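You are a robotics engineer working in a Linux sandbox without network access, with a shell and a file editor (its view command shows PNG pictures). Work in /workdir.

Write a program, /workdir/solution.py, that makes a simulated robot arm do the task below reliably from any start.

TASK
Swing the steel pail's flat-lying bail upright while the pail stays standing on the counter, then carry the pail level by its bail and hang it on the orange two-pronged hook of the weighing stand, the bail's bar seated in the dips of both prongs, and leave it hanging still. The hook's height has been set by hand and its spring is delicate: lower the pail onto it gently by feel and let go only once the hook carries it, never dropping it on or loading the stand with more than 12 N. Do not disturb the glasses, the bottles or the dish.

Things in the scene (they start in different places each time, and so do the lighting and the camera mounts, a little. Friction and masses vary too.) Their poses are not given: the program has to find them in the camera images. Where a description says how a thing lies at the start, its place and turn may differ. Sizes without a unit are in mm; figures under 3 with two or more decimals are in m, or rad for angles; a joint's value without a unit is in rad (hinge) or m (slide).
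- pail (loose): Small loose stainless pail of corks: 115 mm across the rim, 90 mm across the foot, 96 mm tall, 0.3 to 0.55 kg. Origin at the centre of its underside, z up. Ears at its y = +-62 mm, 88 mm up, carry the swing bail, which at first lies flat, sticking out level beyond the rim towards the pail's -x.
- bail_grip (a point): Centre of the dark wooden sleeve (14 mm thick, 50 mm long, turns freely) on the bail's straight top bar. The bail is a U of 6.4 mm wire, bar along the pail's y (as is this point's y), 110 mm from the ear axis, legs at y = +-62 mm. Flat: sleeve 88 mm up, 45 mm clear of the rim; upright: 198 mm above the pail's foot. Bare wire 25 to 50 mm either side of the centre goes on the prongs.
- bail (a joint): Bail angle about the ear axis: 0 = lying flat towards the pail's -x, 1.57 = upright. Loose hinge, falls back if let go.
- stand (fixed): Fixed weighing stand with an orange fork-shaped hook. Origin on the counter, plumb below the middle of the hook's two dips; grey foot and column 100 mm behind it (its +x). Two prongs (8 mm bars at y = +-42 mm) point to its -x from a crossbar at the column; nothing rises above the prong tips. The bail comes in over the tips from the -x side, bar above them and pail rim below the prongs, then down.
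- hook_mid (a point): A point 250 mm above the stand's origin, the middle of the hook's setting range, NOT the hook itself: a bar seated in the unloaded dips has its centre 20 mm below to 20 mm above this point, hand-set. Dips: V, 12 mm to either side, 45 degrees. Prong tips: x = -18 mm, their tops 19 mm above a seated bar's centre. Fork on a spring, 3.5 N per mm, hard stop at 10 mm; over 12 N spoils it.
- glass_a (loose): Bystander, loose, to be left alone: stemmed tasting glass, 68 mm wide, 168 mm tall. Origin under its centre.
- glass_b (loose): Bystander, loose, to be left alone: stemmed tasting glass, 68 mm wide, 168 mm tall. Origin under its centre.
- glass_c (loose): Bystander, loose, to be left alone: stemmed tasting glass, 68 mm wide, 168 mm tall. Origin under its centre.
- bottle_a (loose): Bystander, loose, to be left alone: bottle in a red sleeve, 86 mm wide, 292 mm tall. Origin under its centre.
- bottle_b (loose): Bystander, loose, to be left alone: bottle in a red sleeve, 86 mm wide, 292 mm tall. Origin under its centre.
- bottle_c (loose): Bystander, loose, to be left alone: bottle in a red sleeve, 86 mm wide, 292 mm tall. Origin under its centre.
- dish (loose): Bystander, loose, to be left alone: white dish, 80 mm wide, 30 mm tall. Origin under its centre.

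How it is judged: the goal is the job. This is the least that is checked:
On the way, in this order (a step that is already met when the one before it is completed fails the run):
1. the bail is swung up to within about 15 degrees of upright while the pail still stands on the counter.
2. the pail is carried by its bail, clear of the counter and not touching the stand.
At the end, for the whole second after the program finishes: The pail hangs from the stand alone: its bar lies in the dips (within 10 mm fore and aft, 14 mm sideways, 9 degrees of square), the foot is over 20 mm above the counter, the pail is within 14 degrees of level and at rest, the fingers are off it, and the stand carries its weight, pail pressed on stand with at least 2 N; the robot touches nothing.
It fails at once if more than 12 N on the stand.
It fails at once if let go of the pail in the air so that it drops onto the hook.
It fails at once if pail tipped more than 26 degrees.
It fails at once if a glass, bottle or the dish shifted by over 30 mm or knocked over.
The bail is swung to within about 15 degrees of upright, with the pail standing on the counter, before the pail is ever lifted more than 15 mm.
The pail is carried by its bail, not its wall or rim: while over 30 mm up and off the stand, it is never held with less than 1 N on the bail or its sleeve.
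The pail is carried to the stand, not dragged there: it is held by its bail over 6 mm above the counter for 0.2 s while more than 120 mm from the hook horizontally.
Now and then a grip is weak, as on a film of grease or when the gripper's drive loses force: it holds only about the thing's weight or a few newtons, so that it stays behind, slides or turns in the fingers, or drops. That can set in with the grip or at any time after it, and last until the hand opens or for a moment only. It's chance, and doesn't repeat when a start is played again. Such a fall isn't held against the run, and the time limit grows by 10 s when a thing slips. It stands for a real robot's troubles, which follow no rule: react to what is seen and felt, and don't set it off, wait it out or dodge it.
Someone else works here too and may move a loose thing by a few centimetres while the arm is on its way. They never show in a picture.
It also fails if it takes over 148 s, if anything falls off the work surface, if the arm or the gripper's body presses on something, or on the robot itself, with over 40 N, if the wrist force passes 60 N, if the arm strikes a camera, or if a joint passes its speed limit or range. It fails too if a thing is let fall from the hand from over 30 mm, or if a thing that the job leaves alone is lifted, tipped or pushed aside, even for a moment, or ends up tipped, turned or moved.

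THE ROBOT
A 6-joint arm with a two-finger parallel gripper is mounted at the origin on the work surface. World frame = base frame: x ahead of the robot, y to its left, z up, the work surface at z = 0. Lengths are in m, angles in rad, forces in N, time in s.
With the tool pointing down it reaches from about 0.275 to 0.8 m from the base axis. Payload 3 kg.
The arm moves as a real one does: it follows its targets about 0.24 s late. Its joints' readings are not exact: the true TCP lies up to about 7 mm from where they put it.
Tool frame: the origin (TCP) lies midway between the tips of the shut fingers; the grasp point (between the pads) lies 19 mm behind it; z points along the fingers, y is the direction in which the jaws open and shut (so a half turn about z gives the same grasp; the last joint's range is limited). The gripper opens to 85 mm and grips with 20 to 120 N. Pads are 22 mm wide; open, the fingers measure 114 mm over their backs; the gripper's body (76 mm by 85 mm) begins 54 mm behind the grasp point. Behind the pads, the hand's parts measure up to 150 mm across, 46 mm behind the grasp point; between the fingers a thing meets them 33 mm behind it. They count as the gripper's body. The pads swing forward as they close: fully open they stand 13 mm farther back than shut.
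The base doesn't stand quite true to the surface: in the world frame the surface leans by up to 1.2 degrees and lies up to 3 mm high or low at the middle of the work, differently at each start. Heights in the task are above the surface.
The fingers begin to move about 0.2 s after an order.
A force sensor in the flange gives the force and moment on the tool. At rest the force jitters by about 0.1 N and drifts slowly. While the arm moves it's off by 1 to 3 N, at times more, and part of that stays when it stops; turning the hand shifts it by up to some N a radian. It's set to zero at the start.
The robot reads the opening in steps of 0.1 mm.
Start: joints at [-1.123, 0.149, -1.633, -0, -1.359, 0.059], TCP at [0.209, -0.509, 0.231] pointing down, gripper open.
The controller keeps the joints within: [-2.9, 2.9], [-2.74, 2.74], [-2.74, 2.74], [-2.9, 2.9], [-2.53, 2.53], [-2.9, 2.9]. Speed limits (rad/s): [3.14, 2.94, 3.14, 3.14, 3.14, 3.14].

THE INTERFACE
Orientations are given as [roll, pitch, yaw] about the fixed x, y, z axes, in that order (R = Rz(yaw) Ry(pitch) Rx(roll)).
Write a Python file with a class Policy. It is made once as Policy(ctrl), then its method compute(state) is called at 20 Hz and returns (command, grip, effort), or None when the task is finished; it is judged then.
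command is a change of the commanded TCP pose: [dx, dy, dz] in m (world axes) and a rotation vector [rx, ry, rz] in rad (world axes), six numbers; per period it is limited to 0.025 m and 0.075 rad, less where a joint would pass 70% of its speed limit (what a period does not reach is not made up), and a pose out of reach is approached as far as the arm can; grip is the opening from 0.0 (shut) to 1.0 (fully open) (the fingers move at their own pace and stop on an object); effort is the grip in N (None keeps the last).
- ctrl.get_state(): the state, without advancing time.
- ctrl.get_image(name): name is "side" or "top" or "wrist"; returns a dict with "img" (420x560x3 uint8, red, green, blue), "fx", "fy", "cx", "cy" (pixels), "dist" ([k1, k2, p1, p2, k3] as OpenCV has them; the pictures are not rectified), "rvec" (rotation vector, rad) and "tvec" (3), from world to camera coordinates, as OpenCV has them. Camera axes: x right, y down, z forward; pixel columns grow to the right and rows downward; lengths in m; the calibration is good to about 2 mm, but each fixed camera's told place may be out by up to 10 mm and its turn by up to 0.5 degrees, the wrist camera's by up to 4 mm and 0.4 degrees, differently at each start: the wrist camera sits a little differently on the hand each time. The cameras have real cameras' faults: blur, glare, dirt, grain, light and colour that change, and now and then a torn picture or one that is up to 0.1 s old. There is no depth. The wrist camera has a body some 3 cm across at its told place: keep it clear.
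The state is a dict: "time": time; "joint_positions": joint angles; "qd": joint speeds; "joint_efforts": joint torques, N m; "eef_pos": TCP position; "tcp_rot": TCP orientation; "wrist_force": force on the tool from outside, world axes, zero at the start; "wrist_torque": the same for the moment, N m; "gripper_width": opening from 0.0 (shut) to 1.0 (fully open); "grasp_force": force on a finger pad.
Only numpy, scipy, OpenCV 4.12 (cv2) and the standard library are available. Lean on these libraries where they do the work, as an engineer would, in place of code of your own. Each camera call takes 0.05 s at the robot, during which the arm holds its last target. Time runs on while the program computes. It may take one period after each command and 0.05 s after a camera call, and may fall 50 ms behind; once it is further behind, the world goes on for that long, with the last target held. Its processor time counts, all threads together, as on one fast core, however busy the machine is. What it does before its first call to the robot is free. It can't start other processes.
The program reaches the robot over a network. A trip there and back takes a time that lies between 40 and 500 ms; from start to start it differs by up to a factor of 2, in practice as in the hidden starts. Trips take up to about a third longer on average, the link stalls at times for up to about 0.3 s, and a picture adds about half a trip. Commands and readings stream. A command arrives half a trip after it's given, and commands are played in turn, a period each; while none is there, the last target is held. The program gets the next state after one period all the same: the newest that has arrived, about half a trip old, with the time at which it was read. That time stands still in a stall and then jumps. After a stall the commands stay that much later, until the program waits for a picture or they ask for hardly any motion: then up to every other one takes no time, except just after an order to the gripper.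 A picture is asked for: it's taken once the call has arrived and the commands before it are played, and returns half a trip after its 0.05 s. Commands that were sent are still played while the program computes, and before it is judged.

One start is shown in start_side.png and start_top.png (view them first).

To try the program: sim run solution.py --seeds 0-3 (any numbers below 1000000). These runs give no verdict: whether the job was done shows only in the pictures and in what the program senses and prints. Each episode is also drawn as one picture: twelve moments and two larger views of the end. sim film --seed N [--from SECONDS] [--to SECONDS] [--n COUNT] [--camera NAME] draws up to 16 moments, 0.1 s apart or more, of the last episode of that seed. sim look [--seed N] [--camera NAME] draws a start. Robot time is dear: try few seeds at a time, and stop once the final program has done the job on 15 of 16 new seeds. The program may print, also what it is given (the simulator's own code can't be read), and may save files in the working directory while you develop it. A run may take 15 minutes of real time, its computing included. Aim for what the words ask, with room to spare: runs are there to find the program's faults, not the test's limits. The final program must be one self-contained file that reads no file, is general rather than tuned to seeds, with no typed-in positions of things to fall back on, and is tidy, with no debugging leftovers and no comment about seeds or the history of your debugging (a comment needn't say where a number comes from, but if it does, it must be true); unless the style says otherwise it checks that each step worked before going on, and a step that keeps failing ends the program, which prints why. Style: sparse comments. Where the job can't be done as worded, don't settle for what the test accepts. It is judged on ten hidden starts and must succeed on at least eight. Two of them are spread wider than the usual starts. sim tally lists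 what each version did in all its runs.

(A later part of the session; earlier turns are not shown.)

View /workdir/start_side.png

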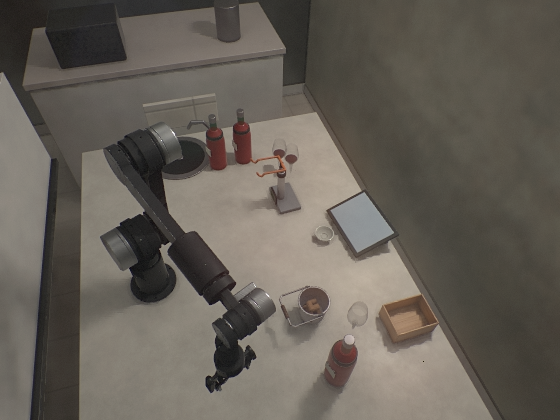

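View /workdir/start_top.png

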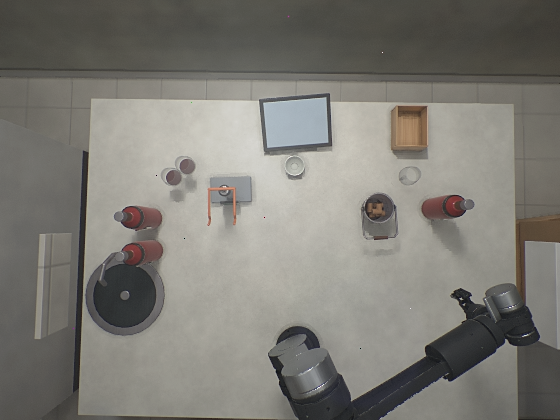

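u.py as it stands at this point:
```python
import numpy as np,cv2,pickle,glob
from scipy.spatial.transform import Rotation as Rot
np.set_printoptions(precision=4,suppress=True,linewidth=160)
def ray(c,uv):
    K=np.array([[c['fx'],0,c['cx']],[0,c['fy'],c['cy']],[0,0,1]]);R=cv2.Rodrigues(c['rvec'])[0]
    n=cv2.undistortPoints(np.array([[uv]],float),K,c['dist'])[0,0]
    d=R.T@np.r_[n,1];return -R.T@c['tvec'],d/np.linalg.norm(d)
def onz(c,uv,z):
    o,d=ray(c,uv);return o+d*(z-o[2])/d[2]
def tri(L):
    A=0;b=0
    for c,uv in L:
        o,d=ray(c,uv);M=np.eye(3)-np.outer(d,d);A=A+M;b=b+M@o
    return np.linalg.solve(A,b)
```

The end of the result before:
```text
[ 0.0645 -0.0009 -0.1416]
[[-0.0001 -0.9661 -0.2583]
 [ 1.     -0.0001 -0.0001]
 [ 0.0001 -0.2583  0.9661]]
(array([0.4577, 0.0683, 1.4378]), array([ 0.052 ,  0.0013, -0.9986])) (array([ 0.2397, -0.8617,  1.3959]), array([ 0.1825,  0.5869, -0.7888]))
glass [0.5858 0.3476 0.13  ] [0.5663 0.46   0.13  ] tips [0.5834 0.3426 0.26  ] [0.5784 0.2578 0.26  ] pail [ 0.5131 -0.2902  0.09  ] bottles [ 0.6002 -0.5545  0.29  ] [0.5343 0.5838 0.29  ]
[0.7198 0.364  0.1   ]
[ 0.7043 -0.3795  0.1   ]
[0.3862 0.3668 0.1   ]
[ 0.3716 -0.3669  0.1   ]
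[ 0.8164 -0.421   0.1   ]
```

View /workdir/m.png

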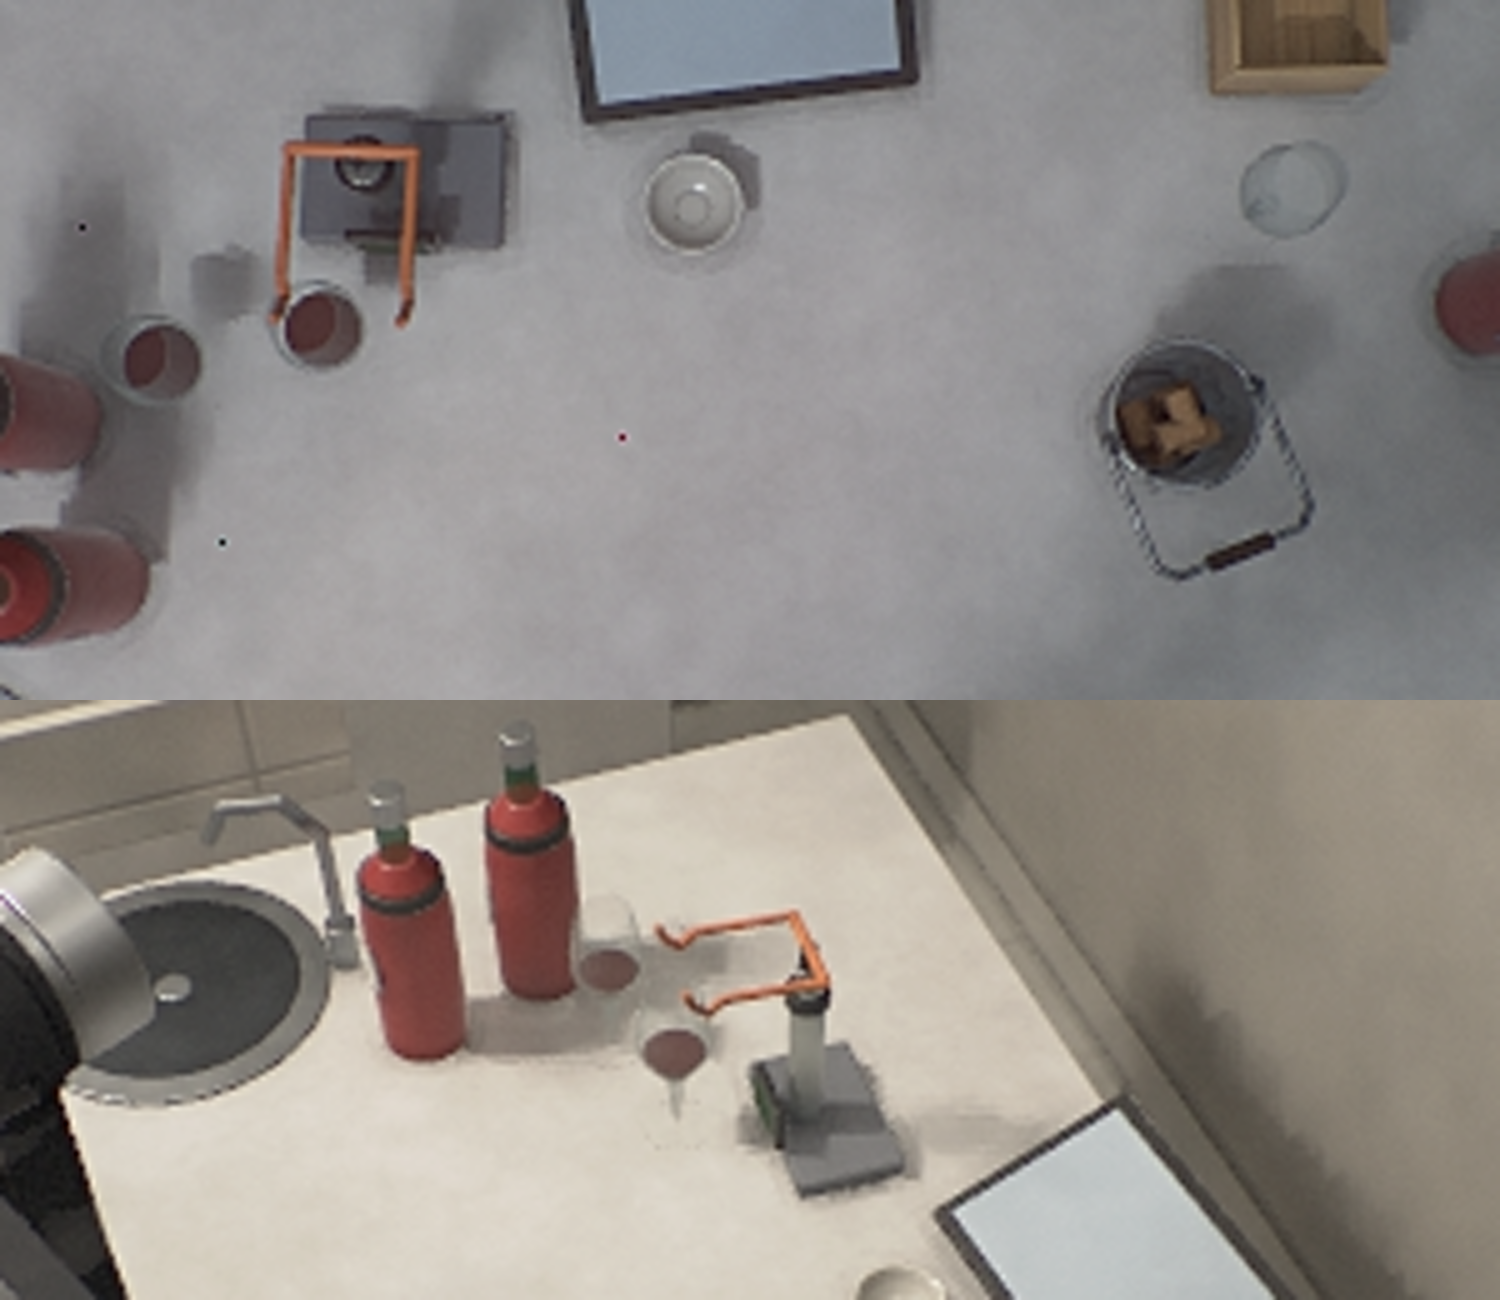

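```bash
cd /workdir; cat > vis.py <<'E'
import cv2
import numpy as np
from scipy.ndimage import map_coordinates
from scipy.optimize import least_squares
from scipy.spatial.transform import Rotation

UP = np.array([0.0, 0.0, 1.0])
EAR_Z, BAIL, RIM_R, RIM_Z = 0.088, 0.110, 0.0575, 0.096
SLEEVE_R, SLEEVE_HALF = 0.007, 0.025
HOOK_Z, PRONG_Y, COLUMN_X = 0.250, 0.042, 0.100


def rot_z(yaw):
    return Rotation.from_euler("z", yaw).as_matrix()


def wrap(angle):
    return (angle + np.pi) % (2 * np.pi) - np.pi


def disc(size):
    return cv2.getStructuringElement(cv2.MORPH_ELLIPSE, (size, size))


def sample(field, uv):
    return map_coordinates(field, [uv[..., 1], uv[..., 0]], order=1, mode="nearest")


class View:
    """A picture, balanced on the counter's grey, with its calibration."""

    def __init__(self, shot):
        img = shot["img"].astype(np.float32)
        grey = img.mean(2)
        low, high = np.percentile(grey[::4, ::4], [55, 90])
        white = np.median(img[(grey >= low) & (grey <= high)][::7], axis=0) + 1e-3
        self.img = cv2.GaussianBlur(img / white, (0, 0), 0.6)
        self.K = np.array([[shot["fx"], 0, shot["cx"]], [0, shot["fy"], shot["cy"]], [0, 0, 1.0]])
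        self.dist = np.asarray(shot["dist"], float)
        self.rvec = np.asarray(shot["rvec"], float)
        self.tvec = np.asarray(shot["tvec"], float)
        self.R = cv2.Rodrigues(self.rvec)[0]
        self.eye = -self.R.T @ self.tvec

    def project(self, points):
        points = np.asarray(points, float)
        uv = cv2.projectPoints(points.reshape(-1, 1, 3), self.rvec, self.tvec, self.K, self.dist)[0]
        return uv.reshape(points.shape[:-1] + (2,))

    def inside(self, uv):
        return np.all((uv > 2) & (uv < np.array(self.img.shape[1::-1]) - 3), axis=-1)


class Plan:
    """A view resampled onto a level plane: columns along x, rows along y."""
    STEP = 0.003
    CORNER = np.array([0.12, -0.66])
    SIZE = (270, 440)

    def __init__(self, view, z):
        self.z = z
        grid = np.array([[self.STEP, 0, self.CORNER[0]], [0, self.STEP, self.CORNER[1]], [0, 0, z]])
        to_camera = view.R @ grid + np.outer(view.tvec, UP)
        maps = cv2.initUndistortRectifyMap(view.K, view.dist, np.linalg.inv(to_camera), np.eye(3), self.SIZE, cv2.CV_32FC1)
        self.img = cv2.remap(view.img, *maps, cv2.INTER_LINEAR, borderMode=cv2.BORDER_REPLICATE)

    def world(self, cell):
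        return np.append(self.CORNER + self.STEP * np.asarray(cell), self.z)

    def mean_over(self, field, offsets):
        """For every cell, the field's mean at the given metric offsets from it."""
        cells = np.rint(offsets[:, :2] / self.STEP).astype(int)
        half = np.abs(cells).max()
        kernel = np.zeros((2 * half + 1, 2 * half + 1), np.float32)
        np.add.at(kernel, (cells[:, 1] + half, cells[:, 0] + half), 1 / len(cells))
        return cv2.filter2D(field, -1, kernel, borderType=cv2.BORDER_CONSTANT)


def redness(img):
    return (img[..., 0] - img[..., 1]) / (img[..., 0] + img[..., 1] + 0.15)


def warmth(img):
    return (img[..., 0] - img[..., 2]) / (img[..., 0] + img[..., 2] + 0.3)


def find_hook(top):
    """Rough place and yaw of the hook: a thin orange U seen from above."""
    plan = Plan(top, HOOK_Z)
    thin = np.minimum(cv2.morphologyEx(plan.img[..., 0] - plan.img[..., 1], cv2.MORPH_TOPHAT, disc(7)), 0.3)
    thin = cv2.GaussianBlur(thin, (0, 0), 0.8)
    thin -= cv2.blur(thin, (11, 11))
    sides = [np.linspace(a, b, 30) for a, b in (([-0.015, PRONG_Y, 0], [COLUMN_X, PRONG_Y, 0]),
                                                ([-0.015, -PRONG_Y, 0], [COLUMN_X, -PRONG_Y, 0]),
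                                                ([COLUMN_X, -PRONG_Y, 0], [COLUMN_X, PRONG_Y, 0]))]
    best = (0.0, None, None)
    for yaw in np.radians(np.arange(-90, 91, 4)):
        parts = np.array([plan.mean_over(thin, side @ rot_z(yaw).T) for side in sides])
        _, score, _, cell = cv2.minMaxLoc((parts.min(0) + parts.mean(0)) / 2)
        if score > best[0]:
            best = (score, plan.world(cell), yaw)
    return best


def find_pail(top):
    """Rough place and yaw of the sleeve: a dark stub one bail's length from a ring with corks in it."""
    plan = Plan(top, EAR_Z)
    light = np.log(plan.img.mean(2) + 0.05)
    turns = np.radians(np.arange(0, 360, 2))
    ring = np.c_[np.cos(turns), np.sin(turns)]
    cork = np.minimum(warmth(plan.img), 3 * (plan.img[..., 1] - plan.img[..., 2]))
    cork = cv2.blur(np.clip(cork, 0, 0.2), (15, 15)) - 2 * plan.mean_over(np.clip(warmth(plan.img), 0, 1), ring * 0.066)
    gx, gy = (cv2.Sobel(light, cv2.CV_32F, *order) / 8 for order in ((1, 0), (0, 1)))
    rim = 0
    for arc in ring.reshape(12, -1, 2):
        nx, ny = arc.mean(0)
        rim = rim + np.sqrt(np.maximum(plan.mean_over(np.clip(gx * nx + gy * ny, 0, 0.15), arc * RIM_R), 0)) / 12
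    _, score, _, cell = cv2.minMaxLoc(rim ** 2 * np.clip(cork, 0, 0.06))
    dark = cv2.morphologyEx(np.log(plan.img[..., 1] + 0.05), cv2.MORPH_BLACKHAT, disc(11))
    across = ring @ [[0, 1], [-1, 0]]
    radii = BAIL + np.linspace(-0.012, 0.012, 9)
    spots = radii[:, None, None] * ring
    stubs = spots[:, :, None] + np.linspace(-0.024, 0.024, 13)[:, None] * across[:, None]
    values = sample(dark, cell + stubs / plan.STEP)
    match = values.mean(2) - 0.5 * values.std(2)
    i, j = np.unravel_index(match.argmax(), match.shape)
    return score, match[i, j], plan.world(cell + spots[i, j] / plan.STEP), wrap(turns[j] + np.pi)
E
cat > t1.py <<'E'
from u import *
from vis import *
import time
D=pickle.load(open(sorted(glob.glob('d/p0*'))[0],'rb'))
print('glass',tri([(D['top'],(140+322/5,130+328/5)),(D['side'],(140+673/5,100+347/5))]),'dips',tri([(D['top'],(140+282/5,130+298/5)),(D['side'],(140+678/5,100+243/5))]),tri([(D['top'],(140+407/5,130+300/5)),(D['side'],(140+705/5,100+310/5))]))
O=[]
for i in list(range(1,7))+list(range(9,33)):
    s=dict(D['top']);im=cv2.imread(f'pics/look_{i}.png');s['img']=im[...,::-1]
    t=time.process_time();v=View(s);h=find_hook(v);p=find_pail(v)
    print(i,np.hstack(h),np.hstack(p),round(time.process_time()-t,2))
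    for q,y,L in((h[1],h[2],.1),(p[2],p[3],.11)):
        a,b=v.project([q,q+rot_z(y)[:,0]*L]).round().astype(int);cv2.line(im,a,b,(0,255,0),1)
    O.append(im[120:290,130:480])
cv2.imwrite('m.png',np.vstack([np.hstack(O[i:i+5]) for i in range(0,30,5)]))
E
python3 t1.py
```

View /workdir/m.png

```text
glass [0.5963 0.3538 0.0685] dips [0.6067 0.3555 0.1907] [0.6016 0.269  0.1932]
1 [ 0.1436  0.591   0.303   0.25   -0.0349] [ 0.0051  0.9188  0.4093 -0.3255  0.088   0.4189] 0.62
2 [ 0.1534  0.501  -0.147   0.25   -0.3142] [ 0.0055  0.9497  0.4223  0.3213  0.088  -0.2793] 0.61
3 [ 0.1578  0.573   0.201   0.25   -0.2443] [ 0.005   0.569   0.4543 -0.2863  0.088   0.0698] 0.62
4 [ 0.1479  0.519  -0.228   0.25   -0.2443] [ 0.0045  0.8149  0.5363  0.2402  0.088  -0.5934] 0.6
5 [ 0.1345  0.582   0.309   0.25   -0.3142] [ 0.0051  0.9644  0.3582 -0.2351  0.088  -0.2443] 0.6
6 [ 0.1313  0.552  -0.093   0.25   -0.1047] [ 0.0038  0.7006  0.3979  0.163   0.088  -0.4538] 0.61
9 [ 0.1499  0.528  -0.264   0.25   -0.1745] [ 0.0044  0.488   0.4601  0.1602  0.088  -0.0349] 0.61
10 [ 0.1478  0.465  -0.204   0.25   -0.1047] [0.0039 0.969  0.4972 0.3284 0.088  0.1396] 0.62
11 [0.1451 0.483  0.291  0.25   0.2443] [ 0.0045  0.8616  0.4245 -0.1557  0.088   0.4189] 0.61
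12 [ 0.1604  0.588  -0.12    0.25    0.1745] [ 0.0042  0.8423  0.4386  0.1815  0.088  -0.5585] 0.6
13 [ 0.0797  0.393  -0.225   0.25   -0.2443] [ 0.0027  0.65    0.348   0.3292  0.088  -0.384 ] 0.6
14 [ 0.157   0.486  -0.297   0.25   -0.1047] [ 0.0042  0.8088  0.4033  0.2743  0.088  -0.0698] 0.61
15 [ 0.1394  0.564   0.174   0.25   -0.3142] [ 0.0038  0.6594  0.4377 -0.1369  0.088  -0.1745] 0.63
16 [0.1611 0.609  0.195  0.25   0.1047] [ 0.0043  0.4052  0.3761 -0.2453  0.088  -0.0349] 0.63
17 [ 0.1385  0.504  -0.339   0.25   -0.1047] [ 0.0039  0.594   0.4525  0.2586  0.088  -0.4538] 0.64
18 [0.1594 0.519  0.081  0.25   0.1745] [ 0.0045  0.6108  0.5263 -0.1273  0.088   0.0698] 0.64
19 [ 0.1612  0.516  -0.291   0.25    0.0349] [ 0.0058  0.8677  0.5206  0.1618  0.088  -0.1047] 0.64
20 [0.1349 0.498  0.099  0.25   0.0349] [ 0.005   0.6921  0.5411 -0.0905  0.088  -0.5236] 0.65
21 [0.1569 0.456  0.33   0.25   0.0349] [ 0.0042  0.8251  0.4971 -0.0245  0.088  -0.2793] 0.64
22 [0.1516 0.45   0.195  0.25   0.2443] [ 0.0043  0.8746  0.4391 -0.2678  0.088   0.0349] 0.64
23 [ 0.1597  0.486  -0.243   0.25   -0.2443] [ 0.0048  0.9205  0.395   0.1957  0.088  -0.3491] 0.63
24 [0.1546 0.483  0.216  0.25   0.1745] [ 0.0048  0.7083  0.4371 -0.1163  0.088  -0.1396] 0.65
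25 [ 0.1525  0.594  -0.24    0.25   -0.2443] [ 0.0041  0.3432  0.4921  0.3111  0.088  -0.3142] 0.63
26 [ 0.1553  0.54    0.105   0.25   -0.3142] [ 0.0052  1.0471  0.3581 -0.2589  0.088   0.0349] 0.62
27 [ 0.1603  0.405  -0.165   0.25    0.1745] [0.0042 0.5566 0.442  0.072  0.088  0.    ] 0.64
28 [ 0.1412  0.495  -0.171   0.25   -0.2443] [ 0.0043  0.8272  0.5261  0.1209  0.088  -0.0349] 0.62
29 [ 0.1581  0.573  -0.162   0.25   -0.3142] [ 0.0041  0.449   0.4674  0.3198  0.088  -0.384 ] 0.61
30 [ 0.1617  0.411  -0.195   0.25    0.2443] [ 0.0049  0.538   0.4031  0.3305  0.088  -0.0349] 0.6
31 [ 0.1634  0.396  -0.234   0.25   -0.0349] [ 0.0051  0.9323  0.4391  0.136   0.088  -0.0349] 0.58
32 [ 0.1525  0.597  -0.195   0.25   -0.2443] [0.0049 0.9432 0.3196 0.3032 0.088  0.1047] 0.57
```

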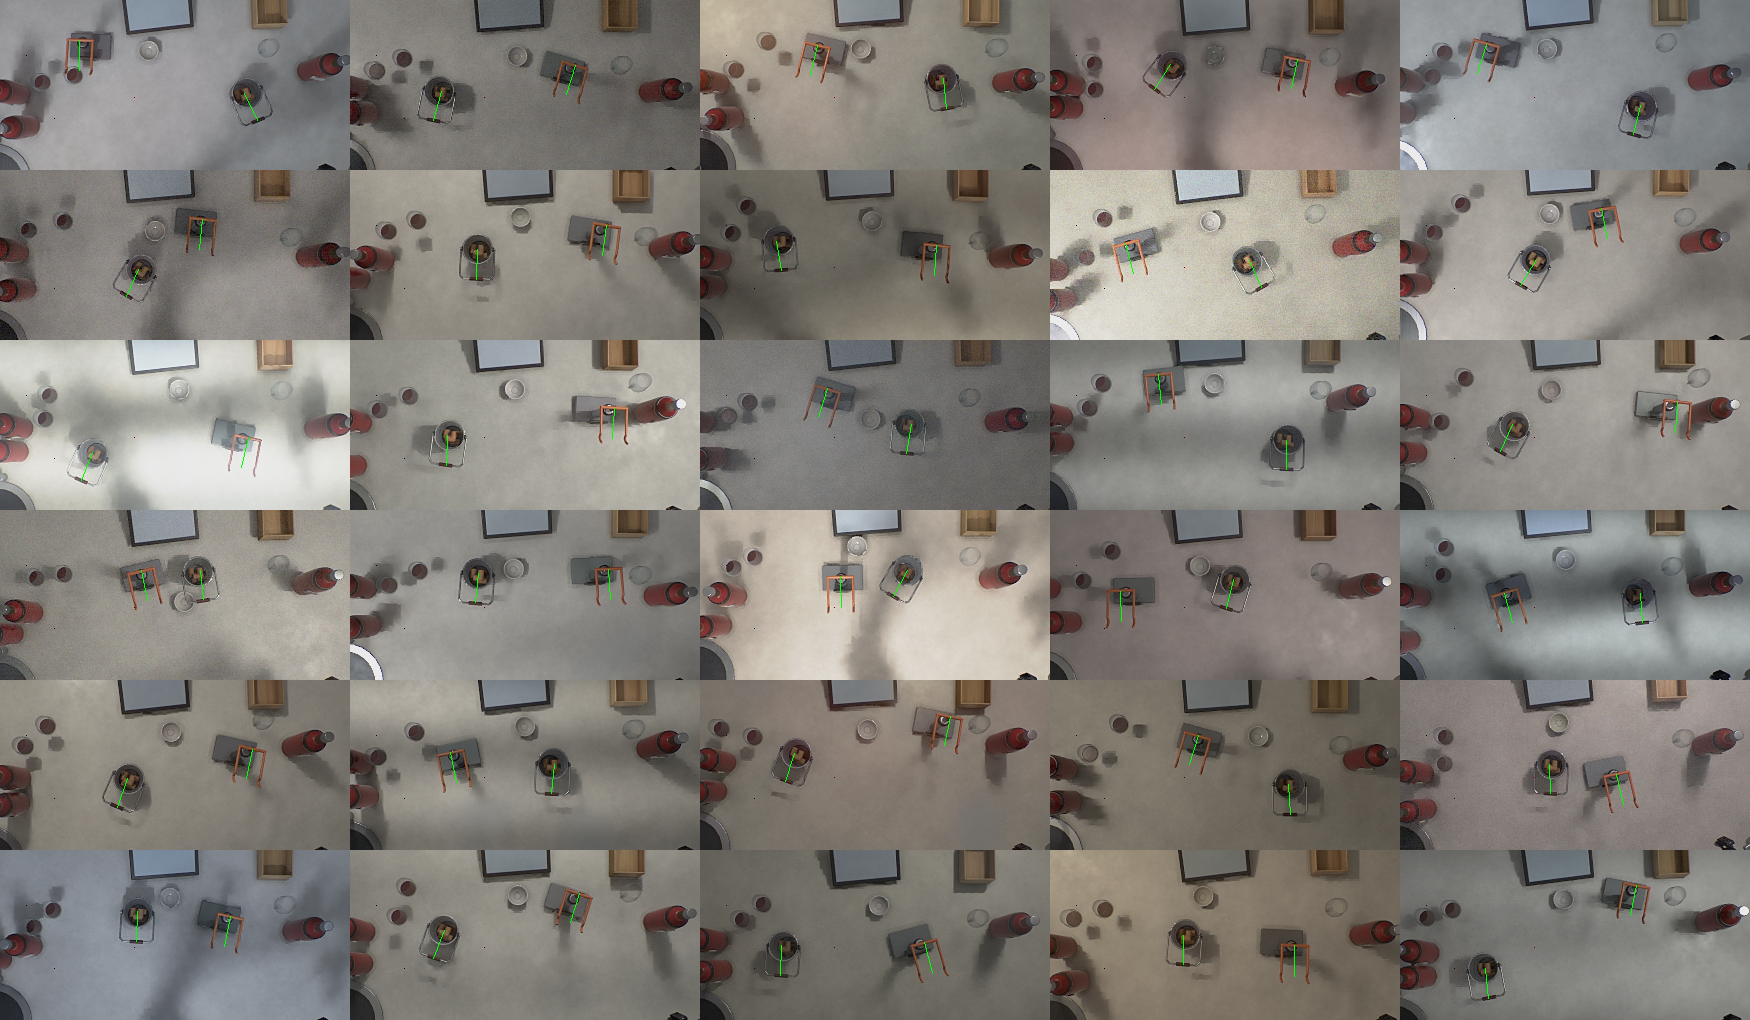

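```bash
cd /workdir; cat vis.py > probe1.py; cat >> probe1.py <<'E'

import pickle,time
DT=0.05
def down(yaw): return Rotation.from_euler("xyz",[np.pi,0,yaw])
class Policy:
    def __init__(s,c):
        s.c=c; s.g=None; s.grip=1.0; s.log=[]; s.shots=[]
    def compute(s,st):
        s.st=st
        if s.g is None:
            s.pos=np.array(st['eef_pos']); s.rot=Rotation.from_euler('xyz',st['tcp_rot']); s.yaw=st['tcp_rot'][2]; s.g=s.run()
        s.log.append((st,s.pos.copy(),s.yaw))
        return next(s.g,None)
    def step(s,p,y):
        r=down(y); c=np.r_[p-s.pos,(r*s.rot.inv()).as_rotvec()]; s.pos,s.rot,s.yaw=p,r,y
        return c,s.grip,None
    def move(s,p,y,v=.25):
        p0,y0=s.pos,s.yaw; T=max(1.57*np.linalg.norm(p-p0)/v,1.57*abs(y-y0)/1.1,.5); n=int(T/DT)+1
        for i in range(1,n+1):
            u=(1-np.cos(np.pi*i/n))/2; yield s.step(p0+u*(p-p0),y0+u*(y-y0))
    def wait(s,T):
        for i in range(int(T/DT)): yield s.step(s.pos,s.yaw)
    def shot(s,tag,n='wrist'):
        im=s.c.get_image(n); st=s.c.get_state(); s.shots.append((tag,im,st)); print(tag,st['time'],(st['eef_pos']-s.pos).round(4),st['wrist_force'].round(2),st['joint_positions'].round(2)); return View(im)
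    def run(s):
        v=s.shot('top','top'); _,h,hy=find_hook(v); _,_,p,py=find_pail(v); print(h,hy,p,py)
        side=-np.sign(p[1])
        yield from s.move(np.r_[s.pos[:2],.36],s.yaw)
        for o in ([-.05,-.02*side,.1],[.03,-.09*side,.1],[.03,.05*side,.1],[.10,0,.1]):
            yield from s.move(h+rot_z(hy)@o,hy+side*np.pi/2); yield from s.wait(.8); s.shot('hook')
        yield from s.move(np.r_[p[:2],.35],py+side*np.pi/2)
        for o in ([0,0,.2],[-.06,0,.08],[.04,0,.08],[0,0,.05]):
            yield from s.move(p+rot_z(py)@o,py+side*np.pi/2); yield from s.wait(.8); s.shot('pail')
        s.grip=.5; yield from s.wait(1); s.shot('pail')
        pickle.dump(dict(shots=s.shots,log=s.log,h=(h,hy),p=(p,py)),open('d/p1_%d.pkl'%(h[0]*1e3),'wb'))
E
sim run probe1.py --seeds 2-3;  sim run probe1.py --seeds 11; python3 -c "
from u import *
O=[]
for f in sorted(glob.glob('d/p1*')):
    D=pickle.load(open(f,'rb'));I=[s[1]['img'][...,::-1] for s in D['shots'][1:]]
    cv2.imwrite(f[:-3]+'png',np.vstack([np.hstack(I[i:i+3]) for i in (0,3,6)]));print(f)
"
```

```text
seed 2: ran (29.4 s, 0.82 s of it while the program computed)
  peaks (forces smoothed over 0.04 s; joint_speed as a share of its limit): {'wrist_N': 1.01, 'joint_speed': 0.27}; upsets: ['pail was moved 19 mm at 22.9 s']
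  printed:
    top 0.5333 [-0. -0. -0.] [ 0.22 -0.06  0.15] [-1.12  0.15 -1.63  0.   -1.36  0.06]
    [ 0.519 -0.171  0.25 ] -0.24434609527920614 [0.42340376 0.29587029 0.088     ] -0.20943951023931895
    hook 6.7167 [ 0.     -0.0004  0.0006] [-1.09 -1.19 -0.29] [-0.22 -0.03 -1.58 -0.   -1.59  1.6 ]
    hook 8.975 [ 0.0001 -0.0004  0.0006] [-0.15 -2.   -0.29] [-0.1   0.19 -1.35 -0.   -1.6   1.71]
    hook 11.4917 [ 0.     -0.0003  0.0006] [-0.85 -1.34  0.06] [-0.34  0.21 -1.33 -0.   -1.6   1.47]
    hook 13.5917 [ 0.     -0.0003  0.0006] [-1.86 -2.28 -0.19] [-0.26  0.39 -1.11 -0.   -1.64  1.56]
    pail 19.1667 [-0.     -0.0001  0.0006] [-0.84 -0.53  0.42] [ 0.67  0.04 -1.64 -0.   -1.47  2.45]
    pail 21.7 [ 0.0003 -0.0004  0.0006] [-0.27 -0.7   0.47] [ 0.77  0.01 -1.91 -0.   -1.22  2.55]
    pail 23.9333 [-0.0001 -0.0001  0.0005] [-1.61 -1.26  0.58] [ 0.62  0.18 -1.73 -0.   -1.23  2.4 ]
    pail 26.0417 [-0.     -0.0001  0.0005] [-0.47 -1.39  0.42] [ 0.67  0.14 -1.84 -0.   -1.17  2.45]
    pail 27.8417 [ 0.0002 -0.0004  0.0006] [-0.73 -1.2  -0.19] [ 0.67  0.14 -1.84 -0.   -1.17  2.45]
seed 3: ran (29.4 s, 0.84 s of it while the program computed)
  peaks (forces smoothed over 0.04 s; joint_speed as a share of its limit): {'wrist_N': 1.09, 'joint_speed': 0.2}; upsets: ['pail was moved 25 mm at 20.7 s']
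  printed:
    top 0.425 [-0.  0.  0.] [-0.03  0.21 -0.33] [-1.12  0.15 -1.63  0.   -1.36  0.06]
    [0.549 0.204 0.25 ] -0.17453292519943295 [ 0.45201212 -0.290474    0.088     ] 0.13962634015954656
    hook 8.325 [ 0.0002 -0.      0.0005] [-2.45 -2.32 -1.15] [ 0.43  0.07 -1.48  0.   -1.59 -0.97]
    hook 10.425 [-0.      0.      0.0005] [-2.88 -1.62 -0.93] [ 0.25  0.18 -1.36  0.   -1.6  -1.15]
    hook 12.7417 [-0.     -0.0001  0.0005] [-2.7  -1.99 -1.24] [ 0.45  0.36 -1.14  0.   -1.64 -0.95]
    hook 14.7583 [ 0.0001 -0.0005  0.0006] [-3.29 -1.15 -1.58] [ 0.33  0.47 -1.    0.   -1.67 -1.07]
    pail 19.9417 [ 0.0002 -0.0001  0.0006] [-1.58 -1.67 -0.07] [-0.51  0.09 -1.58  0.   -1.47 -2.22]
    pail 22.2 [ 0.0002 -0.0001  0.0006] [-1.88 -1.56 -0.32] [-0.59  0.05 -1.87  0.   -1.22 -2.3 ]
    pail 24.2833 [-0.0001 -0.0005  0.0006] [-2.52 -1.9  -0.54] [-0.47  0.24 -1.66  0.   -1.24 -2.18]
    pail 26.2417 [ 0.0002 -0.0001  0.0005] [-2.1  -1.95 -0.76] [-0.51  0.19 -1.78  0.   -1.17 -2.22]
    pail 27.9083 [ 0.0002 -0.0001  0.0005] [-1.7  -2.26 -0.41] [-0.51  0.19 -1.78  0.   -1.17 -2.22]
seed 2 drawn, picture: /workdir/pics/film_4_2.png
seed 3 drawn, picture: /workdir/pics/film_4_3.png
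2 run
seed 11: ran (26.66 s, 0.8 s of it while the program computed)
  peaks (forces smoothed over 0.04 s; joint_speed as a share of its limit): {'wrist_N': 1.02, 'joint_speed': 0.28}
  printed:
    top 0.3917 [-0.  0. -0.] [0.17 0.08 0.07] [-1.12  0.15 -1.63  0.   -1.36  0.06]
    [ 0.387 -0.231  0.25 ] -0.17453292519943295 [0.33900978 0.33220673 0.088     ] -0.3839724354387535
    hook 5.5417 [0.0002 0.     0.0006] [-1.28 -0.32  0.37] [-0.45 -0.29 -1.81  0.   -1.62  1.29]
    hook 7.6 [-0.     -0.0004  0.0006] [-1.55 -0.45  0.92] [-0.26 -0.13 -1.68 -0.   -1.6   1.49]
    hook 9.8333 [ 0.     -0.0003  0.0006] [-1.18  0.92  1.26] [-0.55 -0.02 -1.57 -0.   -1.59  1.2 ]
    hook 11.7167 [ 0.     -0.0004  0.0006] [-0.58 -0.51  0.41] [-0.41  0.11 -1.44 -0.   -1.59  1.33]
    pail 17.425 [ 0.     -0.0001  0.0006] [-1.6  -0.33  0.26] [ 0.84 -0.07 -1.75 -0.   -1.47  2.8 ]
    pail 19.65 [ 0.0041 -0.003   0.0006] [-0.02  0.55  0.76] [ 0.95 -0.05 -1.97  0.01 -1.22  2.9 ]
    pail 21.6917 [ 0.0041 -0.0028  0.0005] [-1.52  0.58  0.46] [ 0.75  0.05 -1.87  0.01 -1.22  2.7 ]
    pail 23.6083 [ 0.0041 -0.0031  0.0006] [-1.    0.37  0.35] [ 0.83  0.03 -1.95  0.01 -1.16  2.77]
    pail 25.1917 [ 0.004  -0.003   0.0005] [-0.76  0.05  0.53] [ 0.83  0.03 -1.95  0.01 -1.16  2.77]
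seed 11 drawn, picture: /workdir/pics/film_5_11.png
1 run
d/p1_387.pkl
d/p1_519.pkl
d/p1_548.pkl
```

View /workdir/d/p1_519.png

View /workdir/d/p1_387.png

View /workdir/d/p1_548.png

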